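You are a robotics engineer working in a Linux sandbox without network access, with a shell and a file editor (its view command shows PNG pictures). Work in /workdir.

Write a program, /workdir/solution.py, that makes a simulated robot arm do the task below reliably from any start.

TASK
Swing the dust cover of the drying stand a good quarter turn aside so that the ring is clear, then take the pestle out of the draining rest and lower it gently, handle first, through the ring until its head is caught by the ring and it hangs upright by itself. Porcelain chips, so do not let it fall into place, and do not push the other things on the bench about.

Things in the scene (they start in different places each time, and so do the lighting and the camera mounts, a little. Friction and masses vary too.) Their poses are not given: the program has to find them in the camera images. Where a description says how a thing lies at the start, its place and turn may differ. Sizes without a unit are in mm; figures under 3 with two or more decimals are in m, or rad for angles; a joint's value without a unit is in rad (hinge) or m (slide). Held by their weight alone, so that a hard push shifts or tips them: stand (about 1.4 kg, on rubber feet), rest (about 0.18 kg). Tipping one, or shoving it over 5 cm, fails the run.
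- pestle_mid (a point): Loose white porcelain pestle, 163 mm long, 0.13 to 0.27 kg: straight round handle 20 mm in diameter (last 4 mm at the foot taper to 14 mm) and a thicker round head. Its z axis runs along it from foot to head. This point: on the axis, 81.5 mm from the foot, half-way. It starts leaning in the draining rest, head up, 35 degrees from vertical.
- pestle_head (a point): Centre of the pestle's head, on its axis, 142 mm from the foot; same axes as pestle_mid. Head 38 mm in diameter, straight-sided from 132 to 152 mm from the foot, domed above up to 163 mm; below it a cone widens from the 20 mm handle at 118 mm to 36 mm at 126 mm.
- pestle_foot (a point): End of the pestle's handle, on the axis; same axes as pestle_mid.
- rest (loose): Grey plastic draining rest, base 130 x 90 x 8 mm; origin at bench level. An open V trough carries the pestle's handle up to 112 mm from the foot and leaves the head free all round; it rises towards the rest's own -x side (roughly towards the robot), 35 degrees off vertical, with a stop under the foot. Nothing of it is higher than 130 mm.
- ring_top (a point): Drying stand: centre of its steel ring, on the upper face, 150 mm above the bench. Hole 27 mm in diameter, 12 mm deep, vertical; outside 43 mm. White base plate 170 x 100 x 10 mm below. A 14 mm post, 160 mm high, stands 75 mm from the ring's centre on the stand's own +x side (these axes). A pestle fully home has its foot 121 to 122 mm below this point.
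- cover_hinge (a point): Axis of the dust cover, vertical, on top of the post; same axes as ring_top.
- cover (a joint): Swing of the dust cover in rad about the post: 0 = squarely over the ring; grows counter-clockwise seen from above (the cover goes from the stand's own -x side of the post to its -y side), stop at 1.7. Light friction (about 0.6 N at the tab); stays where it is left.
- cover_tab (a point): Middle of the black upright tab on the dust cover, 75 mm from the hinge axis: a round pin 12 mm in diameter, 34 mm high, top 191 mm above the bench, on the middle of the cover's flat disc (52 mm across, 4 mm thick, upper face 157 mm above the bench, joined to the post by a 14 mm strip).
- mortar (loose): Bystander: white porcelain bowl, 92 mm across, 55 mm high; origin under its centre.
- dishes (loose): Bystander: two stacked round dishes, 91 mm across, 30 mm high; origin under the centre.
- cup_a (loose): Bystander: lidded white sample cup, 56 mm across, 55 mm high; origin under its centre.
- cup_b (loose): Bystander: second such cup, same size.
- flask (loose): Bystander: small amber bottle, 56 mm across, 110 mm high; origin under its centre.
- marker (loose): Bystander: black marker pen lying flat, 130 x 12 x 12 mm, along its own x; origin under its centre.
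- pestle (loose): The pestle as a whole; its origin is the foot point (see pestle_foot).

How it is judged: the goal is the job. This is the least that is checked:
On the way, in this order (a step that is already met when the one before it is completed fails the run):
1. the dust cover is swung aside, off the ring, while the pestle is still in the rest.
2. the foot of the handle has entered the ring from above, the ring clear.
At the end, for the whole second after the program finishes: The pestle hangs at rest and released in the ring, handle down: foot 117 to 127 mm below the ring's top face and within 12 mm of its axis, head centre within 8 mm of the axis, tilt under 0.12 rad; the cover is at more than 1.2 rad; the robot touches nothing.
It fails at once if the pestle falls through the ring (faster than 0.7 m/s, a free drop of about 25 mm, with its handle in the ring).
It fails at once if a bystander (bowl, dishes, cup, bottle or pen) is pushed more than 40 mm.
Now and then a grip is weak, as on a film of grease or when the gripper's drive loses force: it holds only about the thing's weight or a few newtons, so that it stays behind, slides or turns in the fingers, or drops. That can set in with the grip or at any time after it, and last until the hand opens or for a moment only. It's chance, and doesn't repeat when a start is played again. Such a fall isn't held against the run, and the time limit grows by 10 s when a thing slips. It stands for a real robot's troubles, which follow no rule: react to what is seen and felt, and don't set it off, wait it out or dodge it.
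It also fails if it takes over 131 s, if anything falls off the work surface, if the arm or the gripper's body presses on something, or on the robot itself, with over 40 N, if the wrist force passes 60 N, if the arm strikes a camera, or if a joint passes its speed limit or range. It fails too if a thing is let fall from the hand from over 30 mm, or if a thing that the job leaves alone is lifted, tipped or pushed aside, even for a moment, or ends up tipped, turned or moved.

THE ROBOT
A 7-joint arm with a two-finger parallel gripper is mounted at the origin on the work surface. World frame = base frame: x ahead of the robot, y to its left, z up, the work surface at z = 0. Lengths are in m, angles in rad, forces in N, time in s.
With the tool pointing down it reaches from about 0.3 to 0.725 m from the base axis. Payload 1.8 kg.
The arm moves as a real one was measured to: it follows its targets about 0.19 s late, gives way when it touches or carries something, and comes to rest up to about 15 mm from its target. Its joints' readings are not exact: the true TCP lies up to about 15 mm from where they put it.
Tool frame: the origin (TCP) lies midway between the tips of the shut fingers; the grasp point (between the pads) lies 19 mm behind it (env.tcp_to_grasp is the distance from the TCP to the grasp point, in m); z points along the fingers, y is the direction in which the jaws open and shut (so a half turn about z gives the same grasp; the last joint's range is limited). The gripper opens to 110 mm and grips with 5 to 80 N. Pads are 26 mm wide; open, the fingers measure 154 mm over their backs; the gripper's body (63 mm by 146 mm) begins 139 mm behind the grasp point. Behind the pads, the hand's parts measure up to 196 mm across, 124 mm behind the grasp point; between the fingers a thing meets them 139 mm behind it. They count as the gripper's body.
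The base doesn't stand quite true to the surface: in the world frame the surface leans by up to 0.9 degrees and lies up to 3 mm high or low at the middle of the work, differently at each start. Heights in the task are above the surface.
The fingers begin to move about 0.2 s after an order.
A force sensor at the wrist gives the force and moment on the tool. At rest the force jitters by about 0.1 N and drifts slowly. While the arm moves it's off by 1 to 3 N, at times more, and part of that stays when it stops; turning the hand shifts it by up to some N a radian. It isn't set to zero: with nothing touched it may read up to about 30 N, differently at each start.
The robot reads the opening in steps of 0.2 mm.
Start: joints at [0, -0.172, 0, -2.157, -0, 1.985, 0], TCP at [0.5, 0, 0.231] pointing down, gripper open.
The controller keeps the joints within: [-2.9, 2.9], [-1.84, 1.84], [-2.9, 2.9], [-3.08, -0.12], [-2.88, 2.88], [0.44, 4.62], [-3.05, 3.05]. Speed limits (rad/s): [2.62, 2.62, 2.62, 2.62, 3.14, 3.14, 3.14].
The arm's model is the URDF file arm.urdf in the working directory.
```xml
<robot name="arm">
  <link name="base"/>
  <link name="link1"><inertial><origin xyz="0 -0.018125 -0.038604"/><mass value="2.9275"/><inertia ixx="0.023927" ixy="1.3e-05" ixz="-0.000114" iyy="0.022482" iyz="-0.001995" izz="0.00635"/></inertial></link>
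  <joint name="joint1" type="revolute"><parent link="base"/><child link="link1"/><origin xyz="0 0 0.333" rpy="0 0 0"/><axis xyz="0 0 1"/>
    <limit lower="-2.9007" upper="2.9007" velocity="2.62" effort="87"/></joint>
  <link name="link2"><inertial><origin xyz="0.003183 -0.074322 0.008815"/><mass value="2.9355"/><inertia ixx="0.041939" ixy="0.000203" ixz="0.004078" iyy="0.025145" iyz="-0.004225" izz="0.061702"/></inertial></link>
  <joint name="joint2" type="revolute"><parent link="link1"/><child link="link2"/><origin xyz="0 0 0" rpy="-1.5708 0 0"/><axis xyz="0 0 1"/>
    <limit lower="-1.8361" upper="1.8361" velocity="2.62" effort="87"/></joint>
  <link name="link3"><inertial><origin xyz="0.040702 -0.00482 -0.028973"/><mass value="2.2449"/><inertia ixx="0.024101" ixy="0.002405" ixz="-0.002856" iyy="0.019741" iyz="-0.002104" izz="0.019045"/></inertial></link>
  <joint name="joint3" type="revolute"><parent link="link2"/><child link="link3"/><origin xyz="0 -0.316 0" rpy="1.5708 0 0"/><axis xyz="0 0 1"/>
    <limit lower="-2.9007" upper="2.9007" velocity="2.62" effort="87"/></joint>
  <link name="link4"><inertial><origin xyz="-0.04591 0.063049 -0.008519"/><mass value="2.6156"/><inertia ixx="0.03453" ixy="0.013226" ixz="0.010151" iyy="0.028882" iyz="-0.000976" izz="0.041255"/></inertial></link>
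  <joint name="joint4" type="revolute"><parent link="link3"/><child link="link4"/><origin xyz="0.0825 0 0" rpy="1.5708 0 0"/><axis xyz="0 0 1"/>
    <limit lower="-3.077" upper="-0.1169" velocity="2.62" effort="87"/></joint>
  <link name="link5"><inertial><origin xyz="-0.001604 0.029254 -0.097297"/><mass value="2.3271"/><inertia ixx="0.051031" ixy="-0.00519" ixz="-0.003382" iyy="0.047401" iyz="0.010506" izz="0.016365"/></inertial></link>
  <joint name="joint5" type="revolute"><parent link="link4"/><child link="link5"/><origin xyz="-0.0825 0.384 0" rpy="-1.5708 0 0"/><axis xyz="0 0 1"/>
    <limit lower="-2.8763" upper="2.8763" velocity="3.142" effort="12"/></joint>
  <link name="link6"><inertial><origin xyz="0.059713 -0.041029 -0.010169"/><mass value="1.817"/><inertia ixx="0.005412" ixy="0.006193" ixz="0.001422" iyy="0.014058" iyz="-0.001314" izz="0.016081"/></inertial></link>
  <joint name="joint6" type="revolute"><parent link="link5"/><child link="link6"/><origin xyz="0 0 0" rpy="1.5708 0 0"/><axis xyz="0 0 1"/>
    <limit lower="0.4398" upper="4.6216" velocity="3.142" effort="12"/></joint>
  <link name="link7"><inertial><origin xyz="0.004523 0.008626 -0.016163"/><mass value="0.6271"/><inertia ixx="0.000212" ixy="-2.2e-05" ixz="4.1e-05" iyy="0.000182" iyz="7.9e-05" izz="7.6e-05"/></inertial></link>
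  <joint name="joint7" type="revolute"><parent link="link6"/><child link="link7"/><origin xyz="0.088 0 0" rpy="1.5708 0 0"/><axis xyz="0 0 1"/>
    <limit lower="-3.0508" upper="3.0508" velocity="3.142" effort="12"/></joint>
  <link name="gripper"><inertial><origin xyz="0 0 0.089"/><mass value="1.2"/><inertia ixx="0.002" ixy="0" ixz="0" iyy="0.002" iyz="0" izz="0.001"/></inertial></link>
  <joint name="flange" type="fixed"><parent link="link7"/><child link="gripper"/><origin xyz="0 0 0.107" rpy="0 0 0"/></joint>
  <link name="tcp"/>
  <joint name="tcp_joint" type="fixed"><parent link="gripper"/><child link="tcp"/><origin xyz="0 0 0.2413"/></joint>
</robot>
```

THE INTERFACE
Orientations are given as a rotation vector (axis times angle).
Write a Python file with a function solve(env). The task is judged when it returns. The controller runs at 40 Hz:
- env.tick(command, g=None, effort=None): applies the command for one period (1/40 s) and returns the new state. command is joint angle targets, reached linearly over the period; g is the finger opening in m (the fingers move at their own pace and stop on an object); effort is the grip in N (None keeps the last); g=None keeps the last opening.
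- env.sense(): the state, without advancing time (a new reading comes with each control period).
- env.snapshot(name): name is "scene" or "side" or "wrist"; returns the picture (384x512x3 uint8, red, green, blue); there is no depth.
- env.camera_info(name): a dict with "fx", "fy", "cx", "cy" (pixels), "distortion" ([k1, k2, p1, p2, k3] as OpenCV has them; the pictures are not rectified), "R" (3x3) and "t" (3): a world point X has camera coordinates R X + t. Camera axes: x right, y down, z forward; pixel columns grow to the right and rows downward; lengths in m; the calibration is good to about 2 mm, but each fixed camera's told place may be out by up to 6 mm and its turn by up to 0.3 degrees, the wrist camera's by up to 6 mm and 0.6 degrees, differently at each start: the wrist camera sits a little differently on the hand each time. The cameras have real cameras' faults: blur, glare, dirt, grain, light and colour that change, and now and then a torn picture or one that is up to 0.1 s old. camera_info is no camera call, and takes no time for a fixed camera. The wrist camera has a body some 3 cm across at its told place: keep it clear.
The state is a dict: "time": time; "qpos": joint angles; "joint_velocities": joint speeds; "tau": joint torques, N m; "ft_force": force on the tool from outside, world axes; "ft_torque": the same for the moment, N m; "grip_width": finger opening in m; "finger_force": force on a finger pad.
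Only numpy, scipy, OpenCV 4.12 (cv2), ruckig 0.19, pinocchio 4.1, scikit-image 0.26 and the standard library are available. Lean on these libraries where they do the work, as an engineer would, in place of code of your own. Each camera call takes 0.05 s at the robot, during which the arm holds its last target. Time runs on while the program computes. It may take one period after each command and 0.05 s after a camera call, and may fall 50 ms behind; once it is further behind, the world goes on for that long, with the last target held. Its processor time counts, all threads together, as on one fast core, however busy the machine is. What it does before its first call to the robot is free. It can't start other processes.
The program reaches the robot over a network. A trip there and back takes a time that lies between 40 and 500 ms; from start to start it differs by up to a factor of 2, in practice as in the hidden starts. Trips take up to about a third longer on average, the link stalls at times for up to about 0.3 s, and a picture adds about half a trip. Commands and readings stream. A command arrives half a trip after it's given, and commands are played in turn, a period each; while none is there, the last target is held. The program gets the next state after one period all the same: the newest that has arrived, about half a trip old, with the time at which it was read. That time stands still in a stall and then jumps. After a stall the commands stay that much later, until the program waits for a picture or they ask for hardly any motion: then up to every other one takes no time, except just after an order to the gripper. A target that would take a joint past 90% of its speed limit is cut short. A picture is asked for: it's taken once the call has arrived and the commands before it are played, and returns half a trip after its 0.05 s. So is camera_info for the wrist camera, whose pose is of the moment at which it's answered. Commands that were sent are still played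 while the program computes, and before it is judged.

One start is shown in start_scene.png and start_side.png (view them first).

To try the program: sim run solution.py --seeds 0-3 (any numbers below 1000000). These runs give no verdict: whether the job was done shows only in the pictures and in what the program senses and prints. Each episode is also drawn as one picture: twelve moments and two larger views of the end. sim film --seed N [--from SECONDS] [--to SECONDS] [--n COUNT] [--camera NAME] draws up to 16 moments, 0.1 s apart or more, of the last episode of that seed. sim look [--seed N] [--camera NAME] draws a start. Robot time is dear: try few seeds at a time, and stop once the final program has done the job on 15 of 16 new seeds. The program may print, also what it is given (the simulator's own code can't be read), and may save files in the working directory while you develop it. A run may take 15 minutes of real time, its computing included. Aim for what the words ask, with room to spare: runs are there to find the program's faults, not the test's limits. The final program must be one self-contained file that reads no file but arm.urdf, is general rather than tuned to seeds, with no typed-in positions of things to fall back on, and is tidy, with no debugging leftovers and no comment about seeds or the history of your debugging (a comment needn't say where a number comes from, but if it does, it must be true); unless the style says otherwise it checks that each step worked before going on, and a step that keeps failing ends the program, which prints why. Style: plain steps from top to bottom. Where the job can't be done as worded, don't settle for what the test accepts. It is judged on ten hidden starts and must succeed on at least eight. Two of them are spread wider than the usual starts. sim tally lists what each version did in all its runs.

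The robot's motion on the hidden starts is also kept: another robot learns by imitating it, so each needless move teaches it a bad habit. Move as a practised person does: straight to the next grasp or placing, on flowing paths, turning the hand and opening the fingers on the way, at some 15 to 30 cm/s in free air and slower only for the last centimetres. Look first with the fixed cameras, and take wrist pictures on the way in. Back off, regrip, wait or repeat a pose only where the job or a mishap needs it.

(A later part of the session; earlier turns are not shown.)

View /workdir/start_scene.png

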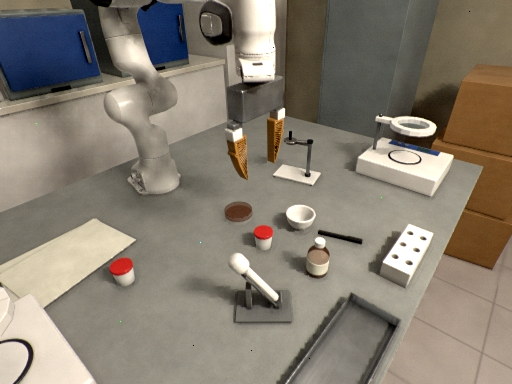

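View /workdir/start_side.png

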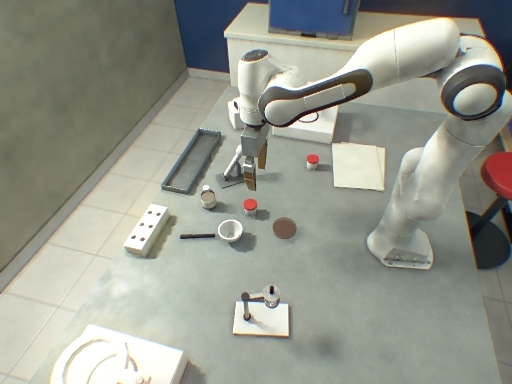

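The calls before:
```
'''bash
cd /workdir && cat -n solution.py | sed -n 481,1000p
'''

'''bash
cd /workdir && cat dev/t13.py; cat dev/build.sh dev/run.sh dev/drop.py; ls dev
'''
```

```text
   481	
   482	    def relax(self):
   483	        """Stay where the joints are and stop pressing."""
   484	        self.q, self.speed, self.drag, self.bias = np.array(self.state["qpos"]), np.zeros(7), np.zeros(7), SAG
   485	
   486	    def rebase(self):
   487	        """At rest, plan on from where the joints are, without changing the command."""
   488	        self.state = self.env.sense()
   489	        self.q, self.force = np.array(self.state["qpos"]), np.array(self.state["ft_force"])
   490	        spare = self.gains(SPRINGS) @ (self.command - self.q) - self.load * jacobian(self.q)[2] - FRICTION * self.drag
   491	        self.bias = np.clip(spare, SAG - 0.8, SAG + 0.8)
   492	
   493	    def settle(self):
   494	        """After a halt: wait until the readings have caught up, then stop pressing."""
   495	        self.wait(0.4)
   496	        self.wait(1.0, until=lambda: abs(self.state["joint_velocities"]).max() < 0.02)
   497	        self.relax()
   498	
   499	    def step(self, q):
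   500	        speed = (q - self.q) / DT
   501	        self.drag = np.clip(self.drag + np.clip((q - self.q) / 0.0004, -0.5, 0.5), -1, 1)
   502	        torque = pin.rnea(ROBOT, DATA, q, speed, (speed - self.speed) / DT).copy()
   503	        torque -= pin.computeGeneralizedGravity(ROBOT, DATA, q)
   504	        self.q, self.speed = q, speed
   505	        torque += self.gains(DAMPERS) @ speed + FRICTION * self.drag + self.bias + self.load * jacobian(q)[2]
   506	        self.command = np.clip(q + np.linalg.solve(self.gains(SPRINGS), torque), LOW - 0.05, HIGH + 0.05)
   507	        self.state = self.env.tick(self.command, self.opening, self.effort)
   508	        self.force = self.force + 0.35 * (self.state["ft_force"] - self.force)
   509	
   510	    def wait(self, seconds, until=lambda: False):
   511	        for _ in range(round(seconds / DT)):
   512	            self.step(self.q)
   513	            if until():
   514	                return True
   515	        return False
   516	
   517	    def plan(self, legs):
   518	        """Joint targets along the legs, one per period, with the corners rounded; and the fingers' openings."""
   519	        knots, times, openings = [self.q], [0.0], {}
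   520	        for leg in legs:
   521	            if leg.opening is not None:
   522	                openings[round(times[-1] / DT) + 8 if times[-1] else 0] = leg.opening
   523	            straight = isinstance(leg, Line)
   524	            for q in line_knots(knots[-1], leg.goal) if straight else arch_knots(knots[-1], leg.joints, leg.height):
   525	                change = np.linalg.norm(hand_at(q) - hand_at(knots[-1]), axis=0)
   526	                travel = max(change[3], 0.25 * change[2]) / (leg.speed if straight else FAST)
   527	                times.append(times[-1] + max(travel, (abs(q - knots[-1]) / JOINT_SPEEDS).max(), 1e-4))
   528	                knots.append(q)
   529	        ticks = np.arange(-8, times[-1] / DT + 9) * DT
   530	        path = np.array([np.interp(ticks, times, joint) for joint in np.array(knots).T]).T
   531	        kernel = np.hanning(19)[1:-1]
   532	        return convolve1d(path, kernel / kernel.sum(), axis=0, mode="nearest"), openings
   533	
   534	    def move(self, *legs, stop=lambda: False, limit=20.0):
   535	        """Run along the legs. Brakes and returns True if stop() holds; a force over `limit` is a mishap."""
   536	        path, openings = self.plan(legs)
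   537	        free = self.force
   538	        for k, q in enumerate(path):
   539	            self.opening = openings.get(k, self.opening)
   540	            self.step(q)
   541	            bumped = np.linalg.norm(self.force - free) > limit
   542	            if bumped or stop():
   543	                for at in k + np.cumsum(np.linspace(1, 0, 7)[1:]):
   544	                    self.step(np.array([np.interp(at, np.arange(len(path)), joint) for joint in path.T]))
   545	                if bumped:
   546	                    self.settle()
   547	                    raise Mishap("the hand met something")
   548	                return True
   549	        return False
   550	
   551	
   552	# ---------------------------------------------------------------- choosing the grasp
   553	GRIP_DEPTH, STAND_OFF, HOVER = 0.010, 0.075, 0.028
   554	
   555	# The pestle's pose in the hand's frame, the fingers' opening, the joints to look from, and the pestle's
   556	# yaw over the ring (None for a grasp by the handle, which cannot go into the ring).
   557	Grasp = namedtuple("Grasp", "held opening look yaw")
   558	
   559	
   560	def tilt_of(stand):
   561	    return turn(*stand[3:6]) @ turn(-stand[3])
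   562	
   563	
   564	def levelled(stand, hand):
   565	    """The stand is upright: a tilt seen from the wrist comes from the joints' readings. This puts it where it
   566	    truly lies from the TCP, and keeps the tilt, by which the hand must seem to lean to be upright."""
   567	    return np.r_[hand[:3, 3] + tilt_of(stand).T @ (stand[:3] - hand[:3, 3]), stand[3:]]
   568	
   569	
   570	def hand_by_stand(stand, relative):
   571	    hand = frame(stand[:3], turn(stand[3])) @ relative
   572	    return frame(hand[:3, 3], tilt_of(stand) @ hand[:3, :3])
   573	
   574	
   575	def hand_at_tab(stand, swing, height):
   576	    """The hand astride the cover's tab, with its fingertips this far above the ring.
   577	    It turns with the cover as far as the last joint allows."""
   578	    most = np.arctan2(stand[1] - POST_X, stand[0] + POST_X) + 2.75 - stand[3]
   579	    tab = frame([POST_X, 0, 0], turn(swing)) @ frame([-POST_X, 0, height])
   580	    return hand_by_stand(stand, frame(tab[:3, 3], turn(min(swing, most))))
   581	
   582	
   583	def hand_over_ring(stand, held, yaw, foot_height):
   584	    """The hand holding the pestle on the ring's axis, with its foot this far above the ring."""
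   585	    pestle = frame((HEAD_AT + foot_height) * UP, turn(yaw - stand[3]))
   586	    return hand_by_stand(stand, pestle @ np.linalg.inv(pose_frame(held)))
   587	
   588	
   589	def hand_on_pestle(pestle, held, roll=0.0):
   590	    return pose_frame(pestle) @ frame([0, 0, 0], turn(roll)) @ np.linalg.inv(pose_frame(held))
   591	
   592	
   593	def held_pose(slant, depth, below_head=0.0):
   594	    """The pestle at a slant to the fingers, with the point `below_head` on its axis `depth` behind their tips."""
   595	    return np.r_[depth * UP + below_head * turn(0, -slant)[:, 2], 0, -slant, 0]
   596	
   597	
   598	def best_yaw(stand, held, hand, offsets):
   599	    """The way to face at the ring that is easiest to reach from this hand frame: (cost, yaw)."""
   600	    options = []
   601	    for yaw in np.arctan2(hand[1, 0], hand[0, 0]) + np.array(offsets):
   602	        over = hand_over_ring(stand, held, yaw, HOVER)
   603	        cost = posture(over)[1] + posture(shifted(over, -0.15 * UP))[1]
   604	        options.append((cost + 0.6 * (error(over, hand)[3:] ** 2).sum(), yaw))
   605	    return min(options)
   606	
   607	
   608	def grasp_in_rest(pestle, stand):
   609	    """Take the head from above, with the hand a little more upright than the pestle."""
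   610	    swing, options = np.arctan2(stand[1], stand[0]) - np.arctan2(pestle[1], pestle[0]), []
   611	    for slant in np.radians([12, 24, 0, 35]):
   612	        held = held_pose(slant, GRIP_DEPTH)
   613	        hand = hand_on_pestle(pestle, held)
   614	        look, cost = posture(backed(hand, STAND_OFF))
   615	        more, yaw = best_yaw(stand, held, hand, [0, swing / 2, swing, swing - 1.3, swing + 1.3])
   616	        options.append((cost + more + 2 * abs(slant - 0.2), Grasp(held, 0.064, look, yaw)))
   617	        if cost + more < 1:
   618	            break
   619	    cost, grasp = min(options, key=lambda option: option[0])
   620	    if np.isinf(cost):
   621	        raise Failure("the arm cannot reach both the pestle and the ring")
   622	    return grasp
   623	
   624	
   625	def obstacles(views, stand, rest):
   626	    """The loose things on the bench, as upright cylinders (x, y, radius, height)."""
   627	    S, R = pose_frame(stand), rest_frame(rest)
   628	    found = [(*transform(S, [x, 0, 0])[:2], 0.022, 0.165) for x in (0, 0.04, POST_X)]
   629	    found += [(*hand_at_tab(stand, swing=stand[6], height=0)[:2, 3], 0.026, 0.191)]
   630	    found += [(*transform(S, [x, 0, 0])[:2], 0.055, 0.01) for x in (-0.01, 0.03, 0.07)]
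   631	    found += [(*transform(R, [x, 0, 0])[:2], 0.02, height) for x, height in ((-0.03, 0.13), (0, 0.085), (0.03, 0.045))]
   632	    found += [(*transform(R, [x, 0, 0])[:2], 0.05, 0.008) for x in (-0.025, 0.025)]
   633	
   634	    def places(parts, yaws):
   635	        poses, sigma = [[0, 0, 0, yaw, 0, 0] for yaw in yaws], [0.006, 0.006, 0.003, 0.08, 1e-6, 1e-6]
   636	        return [pose for pose, _ in find(lambda p: placed(pose_frame(p), parts), poses, sigma, views, keep=5)]
   637	
   638	    for parts, radius, height, count in ((DISHES, 0.046, 0.03, 1), (MORTAR, 0.046, 0.055, 1),
   639	                                         (FLASK, 0.028, 0.11, 1), (CUP, 0.028, 0.055, 2)):
   640	        for pose in places(parts, [0]):
   641	            if count and all(np.hypot(pose[0] - x, pose[1] - y) > 0.035 for x, y, *_ in found):
   642	                found.append((*pose[:2], radius, height))
   643	                count -= 1
   644	    marker = pose_frame(places(MARKER, np.arange(0, np.pi, 0.25))[0])
   645	    return np.array(found + [(*transform(marker, [x, 0, 0])[:2], 0.01, 0.012) for x in np.linspace(-0.06, 0.06, 7)])
   646	
   647	
   648	def gap(points, things):
   649	    beside = np.linalg.norm(points[:, None, :2] - things[:, :2], axis=2) - things[:, 2]
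   650	    return np.maximum(beside, points[:, None, 2] - things[:, 3]).min()
   651	
   652	
   653	def clearance(hand, opening, things):
   654	    """The least gap between the gripper and these things on its way in to this frame."""
   655	    body = box((-32, 0, 32), np.linspace(-98, 98, 7), (143, 180, 240))
   656	    camera, wrist = box((55, 92), (-32, 4), (203, 240)), lathe(0, (245, 55), (300, 60), (360, 70))[::2]
   657	    points = np.vstack([vertices_of(gripper_parts(opening)[:2]), body, camera, wrist])
   658	    return gap(np.vstack([transform(backed(hand, back), points) for back in np.linspace(0, STAND_OFF, 7)]), things)
   659	
   660	
   661	def can_take(hand, opening, things, room, most):
   662	    """Whether going in to this frame and lifting from it leaves this much room and is at most this awkward."""
   663	    return (clearance(hand, opening, things) > room
   664	            and all(posture(goal)[1] < most for goal in (backed(hand, STAND_OFF), shifted(hand, 0.2 * UP), hand)))
   665	
   666	
   667	def grasp_by_head(pestle, stand, things, room, most):
   668	    """A lying pestle's head, with the hand leaning along it so that it can be brought upright; or None."""
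   669	    for roll, slant in product((0, -0.3, 0.3), (0.75, 0.9, 1.05)):
   670	        held = held_pose(slant, 0.007)
   671	        hand = hand_on_pestle(pestle, held, roll)
   672	        if can_take(hand, 0.054, things, room, most):
   673	            cost, yaw = best_yaw(stand, held, hand, np.linspace(-np.pi, np.pi, 10, endpoint=False))
   674	            if np.isfinite(cost):
   675	                return Grasp(held, 0.054, posture(backed(hand, STAND_OFF))[0], yaw)
   676	
   677	
   678	def grasp_by_handle(pestle, things, room, most):
   679	    """A lying pestle's handle, from above; or None."""
   680	    for lean, roll, below in product((0, 0.4, -0.4), (0, -0.3, 0.3), (0.045, 0.07, 0.095, 0.12)):
   681	        held = held_pose(-pestle[4] - lean, 0.007 - 0.008 * abs(lean), below)
   682	        hand = hand_on_pestle(pestle, held, roll)
   683	        if can_take(hand, 0.036, things, room, most):
   684	            return Grasp(held, 0.036, posture(backed(hand, STAND_OFF))[0], None)
   685	
   686	
   687	def grasp_on_bench(pestle, stand, things):
   688	    """Take a fallen pestle by the head or, where that is cramped, by the handle."""
   689	    for room, most in ((0.01, 5), (0.004, 10), (-0.004, 15), (-0.02, 15)):
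   690	        grasp = grasp_by_head(pestle, stand, things, room, most) or grasp_by_handle(pestle, things, room, most)
   691	        if grasp:
   692	            return grasp
   693	    raise Failure("the pestle has fallen where the arm cannot take it")
   694	
   695	
   696	def clear_place(pestle, grasp, stand, things):
   697	    """A free pose close by in which to lay the pestle, and the grasp by the head that it allows."""
   698	    options = []
   699	    for reach, bearing, facing in product(np.arange(0.44, 0.61, 0.04), np.arange(-0.7, 0.71, 0.1), np.arange(-1.8, 1.9, 0.6)):
   700	        pose = np.r_[reach * turn(bearing)[:2, 0], stand[2] - RING_HEIGHT + LYING_HEIGHT, bearing + facing, -LYING_LEAN, 0]
   701	        axis = transform(pose_frame(pose), np.outer(np.linspace(-HEAD_AT, 0, 6), UP))
   702	        room = gap(axis * [1, 1, 0], things)
   703	        if room > 0.035:
   704	            effort = np.linalg.norm(pose[:2] - pestle[:2]) + 0.05 * abs(wrap(pose[3] - pestle[3]))
   705	            options.append((effort - 8 * min(room, 0.07), pose))
   706	    for _, pose in sorted(options, key=lambda option: option[0]):
   707	        if can_take(hand_on_pestle(pose, grasp.held), grasp.opening, things, 0.015, 3):
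   708	            by_head = grasp_by_head(pose, stand, things, 0.018, 4)
   709	            if by_head:
   710	                return pose, by_head
   711	    raise Failure("there is no room to lay the pestle")
   712	
   713	
   714	# ---------------------------------------------------------------- the steps of the job
   715	TRIES = 5
   716	SWING, CAGE = 1.61, 0.024
   717	GRIP_FORCE, WEIGHT = 40, 2.0
   718	
   719	
   720	def survey(cameras):
   721	    """Find the stand, and the pestle in its rest, with the fixed cameras."""
   722	    for spread in (1.4, 1.4, 3.2):
   723	        views, yaws = cameras.both(), np.arange(-spread, spread + 0.01, 0.2)
   724	        stand, share = find(stand_model, [[0, 0, RING_HEIGHT, yaw, 0, 0, 0.15] for yaw in yaws],
   725	                            [0.008, 0.008, 0.003, 0.08, 0.005, 0.005, 0.15], views, keep=3)[0]
   726	        if share < 0.35:
   727	            continue
   728	        fits = find(rest_model, [[0, 0, REST_HEAD[2], yaw, -REST_LEAN, 0] for yaw in yaws],
   729	                    [0.008, 0.008, 0.003, 0.08, 0.005, 0.005], views)
   730	        for pestle, share in fits:
   731	            if share > 0.24 and np.linalg.norm(pestle[:2] - stand[:2]) > 0.1:
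   732	                return stand, pestle, views
   733	    raise Failure("the fixed cameras do not show the stand and the pestle")
   734	
   735	
   736	def look_at_cover(arm, cameras, stand):
   737	    above = hand_at_tab(stand, stand[6], 0.075)
   738	    arm.move(Arch(posture(above)[0], max(above[2, 3], arm.hand[2, 3]) + 0.005, CAGE + 0.012))
   739	    stand = cameras.refine("stand", stand_model, stand, [0.01, 0.012, 0.006, 0.03, 0.014, 0.014, 0.06], 0.4)
   740	    return levelled(stand, arm.hand)
   741	
   742	
   743	def swing_cover(arm, stand, onward):
   744	    """Lower the fingers loosely round the tab, walk it round the post, and go on along the leg `onward`."""
   745	    end = SWING + 0.010 / POST_X  # the tab trails by its play between the fingers and the arm's give
   746	    arm.move(Line(hand_at_tab(stand, stand[6], 0.05), CAREFUL, CAGE),
   747	             *[Line(hand_at_tab(stand, swing, 0.02), 0.11) for swing in np.linspace(stand[6], end, 14)],
   748	             Line(hand_at_tab(stand, end, 0.055), 0.16), onward, limit=10.0)
   749	
   750	
   751	def cover_swing(cameras, stand):
   752	    """How far the cover is swung, as a fixed camera sees it."""
   753	    sigma = [0.006, 0.006, 0.004, 0.02, 0.005, 0.005, 0.15]
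   754	    for name in cameras.nearest_first(stand) * 2:
   755	        view = cameras.fixed(name)
   756	        for swings in ([SWING], np.arange(0.1, 1.7, 0.3)):
   757	            fits = [fit(stand_model, np.r_[stand[:4], 0, 0, swing], sigma, [view]) for swing in swings]
   758	            tab, share, swing = max((view.support(stand_model(pose)[-1:]), share, pose[6]) for pose, share in fits)
   759	            if share > 0.3 and tab > 0.22:
   760	                return swing
   761	    raise Failure("the fixed cameras do not show the cover")
   762	
   763	
   764	def go_in(arm, cameras, pestle, grasp, in_rest):
   765	    """From the place to look from: see the pestle exactly and bring the fingers round it."""
   766	    if in_rest:
   767	        pestle = cameras.refine("pestle", rest_model, pestle, [0.007, 0.007, 0.005, 0.04, 0.01, 0.01], 0.27)
   768	    else:
   769	        pestle = cameras.refine("pestle", pestle_model, pestle, [0.008, 0.008, 0.004, 0.06, 0.03, 1e-6], 0.35)
   770	    # The pestle is round, so the hand may keep the roll about it that it has.
   771	    facing = pose_frame(pestle)[:3, :3].T @ arm.hand[:3, 1]
   772	    hand = hand_on_pestle(pestle, grasp.held, np.arctan2(-facing[0], facing[1]))
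   773	    arm.move(Line(backed(hand, 0.04), CAREFUL), Line(hand, 0.09), limit=8.0)
   774	
   775	
   776	def check_hold(arm):
   777	    if not arm.holding:
   778	        raise Mishap("the pestle slipped out of the fingers")
   779	
   780	
   781	def move_pestle(arm, *legs, stop=lambda: False):
   782	    stopped = arm.move(*legs, stop=lambda: not arm.holding or stop(), limit=30.0)
   783	    check_hold(arm)
   784	    return stopped
   785	
   786	
   787	def grip_and_carry(arm, grasp, rise, *onward):
   788	    """Grip, lift straight up by `rise` and go on along the legs. A grip felt to be weak at lift-off is renewed."""
   789	    start = hand_at(arm.q)
   790	
   791	    def weak_at_lift_off():
   792	        return arm.state["finger_force"] < 0.3 * GRIP_FORCE and hand_at(arm.q)[2, 3] - start[2, 3] < 0.014
   793	
   794	    for _ in range(3):
   795	        arm.opening, arm.effort = 0.0, GRIP_FORCE
   796	        firm = arm.wait(1.4, until=lambda: arm.state["finger_force"] > 0.7 * GRIP_FORCE)
   797	        if arm.width < (0.012 if grasp.yaw is None else 0.031):
   798	            raise Mishap("the fingers missed the pestle")
   799	        if firm:
   800	            arm.load, arm.grip = WEIGHT, arm.width
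   801	            lift = Line(shifted(start, 0.014 * UP), 0.05), Line(shifted(start, rise * UP), FAST)
   802	            if not move_pestle(arm, *lift, *onward, stop=weak_at_lift_off):
   803	                return
   804	            move_pestle(arm, Line(start, 0.06))
   805	        print("The grip is weak; gripping again.")
   806	        arm.opening, arm.load = grasp.opening, 0.0
   807	        arm.wait(1.2, until=lambda: arm.width > grasp.opening - 0.008)
   808	    raise Mishap("the fingers get no firm hold of the pestle")
   809	
   810	
   811	def set_down(arm, legs, seat):
   812	    """Run along legs that end near the frame `seat`, and feel on down until the pestle's weight is taken.
   813	    False if something stops it well short of there."""
   814	    free, landing = arm.force, []
   815	
   816	    def short():
   817	        return arm.hand[2, 3] - seat[2, 3]
   818	
   819	    def touches():
   820	        if short() > 0.012:
   821	            return arm.force[2] - free[2] > 4.5 or np.linalg.norm((arm.force - free)[:2]) > 5
   822	        landing.append(arm.force[2])
   823	        return arm.force[2] - min(free[2], np.median(landing)) > WEIGHT + 0.6
   824	
   825	    if not move_pestle(arm, *legs, Line(shifted(seat, 0.004 * UP), SLOW), Line(shifted(seat, -0.014 * UP), TOUCH), stop=touches):
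   826	        arm.wait(0.5, until=touches)
   827	    if short() < 0.012:
   828	        arm.relax()
   829	    else:
   830	        arm.settle()
   831	    return short() < 0.025
   832	
   833	
   834	def lay_pestle(arm, grasp, place):
   835	    """Carry the pestle by its handle to a clear place and lay it on the bench."""
   836	    seat = hand_on_pestle(place, grasp.held)
   837	    grip_and_carry(arm, grasp, 0.16, Arch(posture(shifted(seat, 0.14 * UP))[0], 0.3), Line(shifted(seat, 0.03 * UP), 0.2))
   838	    arm.settle()
   839	    if not set_down(arm, [], seat):
   840	        raise Failure("something is in the way of laying the pestle down")
   841	
   842	
   843	def carry_to_ring(arm, stand, grasp, in_rest):
   844	    """Lift the pestle clear and bring it upright over the ring."""
   845	    over = hand_over_ring(stand, grasp.held, grasp.yaw, HOVER)
   846	    grip_and_carry(arm, grasp, 0.06 if in_rest else 0.2, Arch(posture(over)[0], over[2, 3] + 0.075))
   847	
   848	
   849	def look_at_ring(arm, cameras, stand, held, doubtful):
   850	    """See exactly where the ring is and how the pestle sits in the fingers."""
   851	    view = cameras.wrist()
   852	    check_hold(arm)
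   853	    hand = arm.hand
   854	
   855	    def held_model(pose):
   856	        return placed(hand, pestle_model(pose))
   857	
   858	    seen, _ = fit(held_model, held, [0.0025, 0.0005, 0.004, 1e-6, 0.025, 0.008], [view])
   859	    handle, head = held_model(seen)
   860	    clear = view.support([handle, (head[0], UNSEEN)]) > 0.33
   861	    blockers, view.blockers = view.blockers, view.blockers + placed(np.eye(4), [handle, head], UNSEEN)
   862	    stand, share = fit(stand_model, stand, [0.007, 0.007, 0.005, 0.025, 0.01, 0.01, 0.06], [view])
   863	    view.blockers = blockers
   864	    if clear and share > 0.4 and not doubtful:
   865	        return levelled(stand, hand), seen
   866	
   867	    # The pestle may have turned or slid, or the view is poor: add the fixed cameras, each lined up on the stand.
   868	    views = []
   869	    for fixed in cameras.both():
   870	        there, share = fit(stand_model, np.r_[stand[:4], 0, 0, stand[6]], [0.01, 0.01, 0.005, 0.02, 0.004, 0.004, 0.05], [fixed])
   871	        if share > 0.38:
   872	            fixed.camera, fixed.slack = pose_frame(stand) @ np.linalg.inv(pose_frame(there)) @ fixed.camera, 2.5
   873	            views.append(fixed)
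   874	    check_hold(arm)
   875	    if not clear:
   876	        fits = [fit(held_model, held + [0, 0, 0, 0, turned, 0], [0.004, 0.0005, 0.005, 1e-6, 0.08, 0.015], [view] + views)
   877	                for turned in np.arange(-0.2, 0.7 - held[4], 0.2)]
   878	        seen, _ = max(fits, key=lambda f: f[1])
   879	    both, share = fit(lambda p: stand_model(p[:7]) + held_model(p[7:]), np.r_[stand, seen],
   880	                      [0.004, 0.004, 0.004, 0.01, 0.006, 0.006, 0.03, 0.002, 0.0005, 0.002, 1e-6, 0.02, 0.005], [view] + views)
   881	    if share < 0.3:
   882	        raise Failure("the cameras do not show the ring and the pestle over it")
   883	    return levelled(both[:7], hand), both[7:]
   884	
   885	
   886	def hang_pestle(arm, cameras, stand, grasp):
   887	    """From over the ring: line the pestle up, thread its foot, and lower it until the ring carries it."""
   888	    held, doubtful = grasp.held, grasp.held[4] < -0.65
   889	
   890	    def at(foot_height):
   891	        return hand_over_ring(stand, held, grasp.yaw, foot_height)
   892	
   893	    def foot_height():
   894	        return arm.hand[2, 3] - at(0)[2, 3]
   895	
   896	    for _ in range(TRIES):
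   897	        stand, held = look_at_ring(arm, cameras, stand, held, doubtful)
   898	        if stand[6] < 1.25:
   899	            raise Failure("the cover is back over the ring")
   900	        off = error(at(HOVER), arm.hand)
   901	        if np.linalg.norm(off[3:]) > 0.1 or np.linalg.norm(off[:2]) > 0.015 or foot_height() < 0.01:
   902	            move_pestle(arm, Line(at(HOVER), CAREFUL))
   903	            continue
   904	        run_down = Line(at(0.016 - HANG_DEPTH), CAREFUL)
   905	        if set_down(arm, [Line(at(0.012), 0.06), Line(at(-0.018), SLOW), run_down], at(-HANG_DEPTH)):
   906	            return stand
   907	        if foot_height() < -0.01 and set_down(arm, [run_down], at(-HANG_DEPTH)):
   908	            return stand
   909	        print("The pestle stuck on its way into the ring; lifting it to look again.")
   910	        move_pestle(arm, Line(shifted(hand_at(arm.q), (HOVER - foot_height()) * UP), CAREFUL))
   911	        doubtful = True
   912	    raise Failure("the pestle will not go into the ring")
   913	
   914	
   915	def let_go(arm, opening, height=0.0):
   916	    """Open the fingers and draw back from whatever is between them, to at least this height."""
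   917	    arm.opening, arm.load = opening, 0.0
   918	    arm.wait(1.5, until=lambda: arm.width > opening - 0.012)
   919	    away = backed(hand_at(arm.q), 0.06)
   920	    arm.move(Line(away, 0.18), Line(shifted(away, max(height - away[2, 3], 0) * UP), FAST))
   921	
   922	
   923	def hanging_pose(stand):
   924	    return np.r_[stand[:3] + (HEAD_AT - HANG_DEPTH) * UP, 0, 0, 0]
   925	
   926	
   927	def hangs(view, stand):
   928	    """Whether the wrist camera sees the pestle's head sitting on the ring."""
   929	    pose, share = fit(lambda p: pestle_model(p)[1:], hanging_pose(stand), [0.003] * 3 + [1e-6, 0.02, 0.02], [view])
   930	    return share > 0.3 and np.linalg.norm((pose - hanging_pose(stand))[:3]) < 0.011
   931	
   932	
   933	def search_pestle(arm, cameras, stand, rest, first_views):
   934	    """Where the pestle is now ("ring", "rest" or "bench"), its pose, and the fixed cameras' views."""
   935	    flat, propped = [(LYING_HEIGHT, 0)], [(0.04, 0.15), (0.022, -0.2), (0.07, 0.4)]
   936	    for lies, need in ((flat, 0.27), (flat + propped, 0.18)):
   937	        wrist, views = cameras.wrist(slack=6.0), cameras.both()
   938	        options = [(*fit(pestle_model, pose, [0.004, 0.004, 0.003, 0.03, 0.02, 0.02], [wrist] + views), where)
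   939	                   for pose, where in ((hanging_pose(stand), "ring"), (rest, "rest"))]
   940	        if max(share for _, share, _ in options) < 0.36:
   941	            # Only edges that were not there at the start can be the fallen pestle's.
   942	            changes = [copy(view) for view in views]
   943	            for view, first in zip(changes, first_views):
   944	                view.maps = view.maps - np.minimum(view.maps, first.maps)
   945	            poses = [[0, 0, z, yaw, raised - LYING_LEAN, 0] for z, raised in lies for yaw in np.arange(-3.1, 3.1, 0.26)]
   946	            fits = find(pestle_model, poses, [0.008, 0.008, 0.006, 0.12, 0.06, 1e-6], [wrist] + changes, keep=6)
   947	            options.append((*fits[0], "bench"))
   948	        pose, share, where = max(options, key=lambda option: option[1])
   949	        if share > need:
   950	            return where, pose, views
   951	        if lies is flat:
   952	            arm.move(Arch(posture(frame([0.45, 0, 0.4]))[0], 0.4, 0.1))
   953	    raise Failure("the cameras do not show where the pestle has gone")
   954	
   955	
   956	def do_job(arm, cameras):
   957	    # 1. Look.
   958	    stand, rest, first_views = survey(cameras)
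   959	    cameras.calibrate_wrist()
   960	    grasp = grasp_in_rest(rest, stand)
   961	
   962	    # 2. Swing the cover aside, go on to the pestle, and see that the cover is aside.
   963	    for attempt in range(TRIES):
   964	        try:
   965	            rough, stand = stand, look_at_cover(arm, cameras, stand)
   966	            if attempt == 0:
   967	                # The joints' readings and the fixed cameras disagree a little: from here on, go by the joints.
   968	                cameras.frames = {name: shifted(T, stand[:3] - rough[:3]) for name, T in cameras.frames.items()}
   969	                rest[:3] += stand[:3] - rough[:3]
   970	            look = nudge(grasp.look, backed(hand_on_pestle(rest, grasp.held), STAND_OFF))
   971	            swing_cover(arm, stand, Arch(look, stand[2] + 0.115, grasp.opening))
   972	            stand[6] = cover_swing(cameras, stand)
   973	            if stand[6] > 1.4:
   974	                break
   975	            print(f"The cover stands at only {stand[6]:.2f} rad.")
   976	        except Mishap as mishap:
   977	            print(f"At the cover: {mishap}.")
   978	            let_go(arm, 0.05, stand[2] + 0.09)
   979	            stand[6] = cover_swing(cameras, stand)
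   980	    else:
   981	        raise Failure("the cover will not swing aside")
   982	
   983	    # 3. Take the pestle to the ring, lower it in, let go, and see that it hangs.
   984	    where, pestle, things = "rest", rest, None
   985	    for _ in range(TRIES):
   986	        try:
   987	            go_in(arm, cameras, pestle, grasp, where == "rest")
   988	            if grasp.yaw is None:
   989	                pestle, by_head = clear_place(pestle, grasp, stand, things)
   990	                lay_pestle(arm, grasp, pestle)
   991	                let_go(arm, grasp.opening)
   992	                grasp = by_head
   993	                arm.move(Arch(grasp.look, 0.11, grasp.opening))
   994	                go_in(arm, cameras, pestle, grasp, False)
   995	            carry_to_ring(arm, stand, grasp, where == "rest")
   996	            stand = hang_pestle(arm, cameras, stand, grasp)
   997	            let_go(arm, 0.06)
   998	            if hangs(cameras.wrist(), stand):
   999	                return
  1000	            print("The pestle is not seen hanging in the ring.")
```

```text
import os; os.environ['OPENBLAS_NUM_THREADS']='1'
import sys,pickle,time; sys.path.insert(0,'.')
from solution import *
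from multiprocessing import Pool
np.set_printoptions(precision=2,suppress=True,linewidth=200)
D=pickle.load(open('data/p0_s0.pkl','rb'))
class Env:
    def sense(s): return D['s']
def one(seed):
    rng=np.random.default_rng(seed); arm=Arm(Env()); sg=rng.choice([-1,1])
    while True:
        stand=np.r_[rng.uniform(.33,.64),sg*rng.uniform(.1,.42),.15,rng.uniform(-.8,.8),0,0,rng.uniform(0,.45)]
        yaw=rng.uniform(-1.2,1.2); rest=np.r_[np.array([rng.uniform(.39,.67),-sg*rng.uniform(.1,.42),0])+turn(yaw)@REST_HEAD,yaw,-REST_LEAN,0]
        if np.hypot(*stand[:2])<.72 and np.hypot(*rest[:2])<.72: break
    info=dict(acc=0,t=0,qm=9,tab=1,trough=1); step='grasp'
    def go(*legs):
        path,_=arm.plan(legs); info['t']+=len(path)*DT; info['acc']=max(info['acc'],abs(np.diff(path,2,axis=0)).max()/DT**2)
        info['qm']=min(info['qm'],np.minimum(path-LOW,HIGH-path).min()); arm.q=path[-1]; return [hand_at(q) for q in path]
    try:
        g=grasp_in_rest(rest,stand); info['slant']=-g.held[4]; step='tab'
        a=hand_at_tab(stand,stand[6],.075); q,c=posture(a); assert np.isfinite(c); go(Arch(q,.236)); step='swing'
        arm.move=lambda *l,**k:go(*l); swing_cover(arm,stand,Arch(g.look,.265)); step='pick'
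        h=hand_on_pestle(rest,g.held); go(Line(h,.1)); over=hand_over_ring(stand,g.held,g.yaw,HOVER); step='carry'
        H=go(Line(shifted(h,.06*UP),FAST),Arch(posture(over)[0],over[2,3]+.075)); step='insert'
        ax=np.array([transform(x@pose_frame(g.held),np.outer(np.linspace(-.138,-.03,8),UP)) for x in H])
        tab=hand_at_tab(stand,1.62,0)[:2,3]; post=transform(pose_frame(stand),[POST_X,0,0])[:2]
        info['tab']=gap(ax.reshape(-1,3)-[0,0,.004],np.array([[*tab,.016,.191],[*tab,.036,.157],[*post,.021,.163],[*stand[:2],.032,.15]]))
        tr=transform(pose_frame(rest),[[-.012,y,z] for y in(-.015,0,.015) for z in np.linspace(-.142,-.03,12)])
        up=ax[[x[2,3]>h[2,3]+.05 for x in H]].reshape(-1,3); info['trough']=np.linalg.norm(up[:,None]-tr,axis=2).min()-.01
        h=hand_over_ring(stand,g.held,g.yaw,-.135); go(Line(h,.1)); go(Line(backed(h,.06),.1)); step='ok'
    except (Failure,Mishap,AssertionError) as e: step='FAIL '+step+str(e)
    return step,stand[[0,1,3]],rest[[0,1,3]],{a:round(float(b),3) for a,b in info.items()}
if __name__=='__main__':
    R=Pool(4).map(one,range(600)); from collections import Counter; print(Counter(r[0] for r in R),Counter(r[3].get('slant') for r in R))
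    for k in 'acc','qm','tab','trough','t': print(k,np.percentile([r[3][k] for r in R],[0,5,50,95,100]).round(3).tolist())
    for r in [r for r in R if r[0]!='ok' or r[3]['acc']>13 or r[3]['tab']<.012 or r[3]['trough']<.008][:25]: print(*r)
cd /workdir; cat solution.py dev/wrap.py $1 > dev/logged.py
cd /workdir; sim run ${2:-dev/logged.py} --seeds $1 | tee data/log.txt; python dev/ren.py data/log.txt r; cat data/log.txt >> data/all.txt


_st2 = Arm.step
_D = dict(n=0, done=False, left=0)
def _dropstep(self, q):
    if self.load and not _D['done']:
        _D['n'] += 1
        if 'at' not in _D: _D['at'] = 22 + int(self.q[0] * 1e4) % 65
        if _D['n'] == _D['at']: _D['done'] = True; _D['left'] = 7; print('  forced drop at', hand_at(q)[:3, 3].round(3))
    if _D['left'] > 0:
        _D['left'] -= 1; keep = self.opening; self.opening = 0.044; _st2(self, q); self.opening = keep
    else: _st2(self, q)
Arm.step = _dropstep
_gb = grasp_on_bench
def grasp_on_bench(pestle, stand, things):
    g = _gb(pestle, stand, things); print('  lying', pestle.round(3), 'held', g.held.round(3), 'yaw', g.yaw, 'q', g.look.round(2), 'clear', round(clearance(hand_at(g.look) @ frame([0, 0, -STAND_OFF]), g.opening, things), 3)); return g
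a.png
arm.py
b.png
bp.py
build.sh
c.png
drop.py
kin.py
logged.py
m_scene0.png
m_scene1.png
m_side0.png
m_side1.png
m_wrist0.png
m_wrist1.png
mont.py
moved.py
plot.py
probe0.py
probe1.py
ren.py
run.sh
show.py
sol.py
t1.py
t10.py
t11.py
t12.py
t13.py
t2.py
t3.py
t4.py
t5.py
t6.py
t7.py
t8.py
t9.py
task.py
util.py
vis.py
wrap.py
z.png
z.py
```

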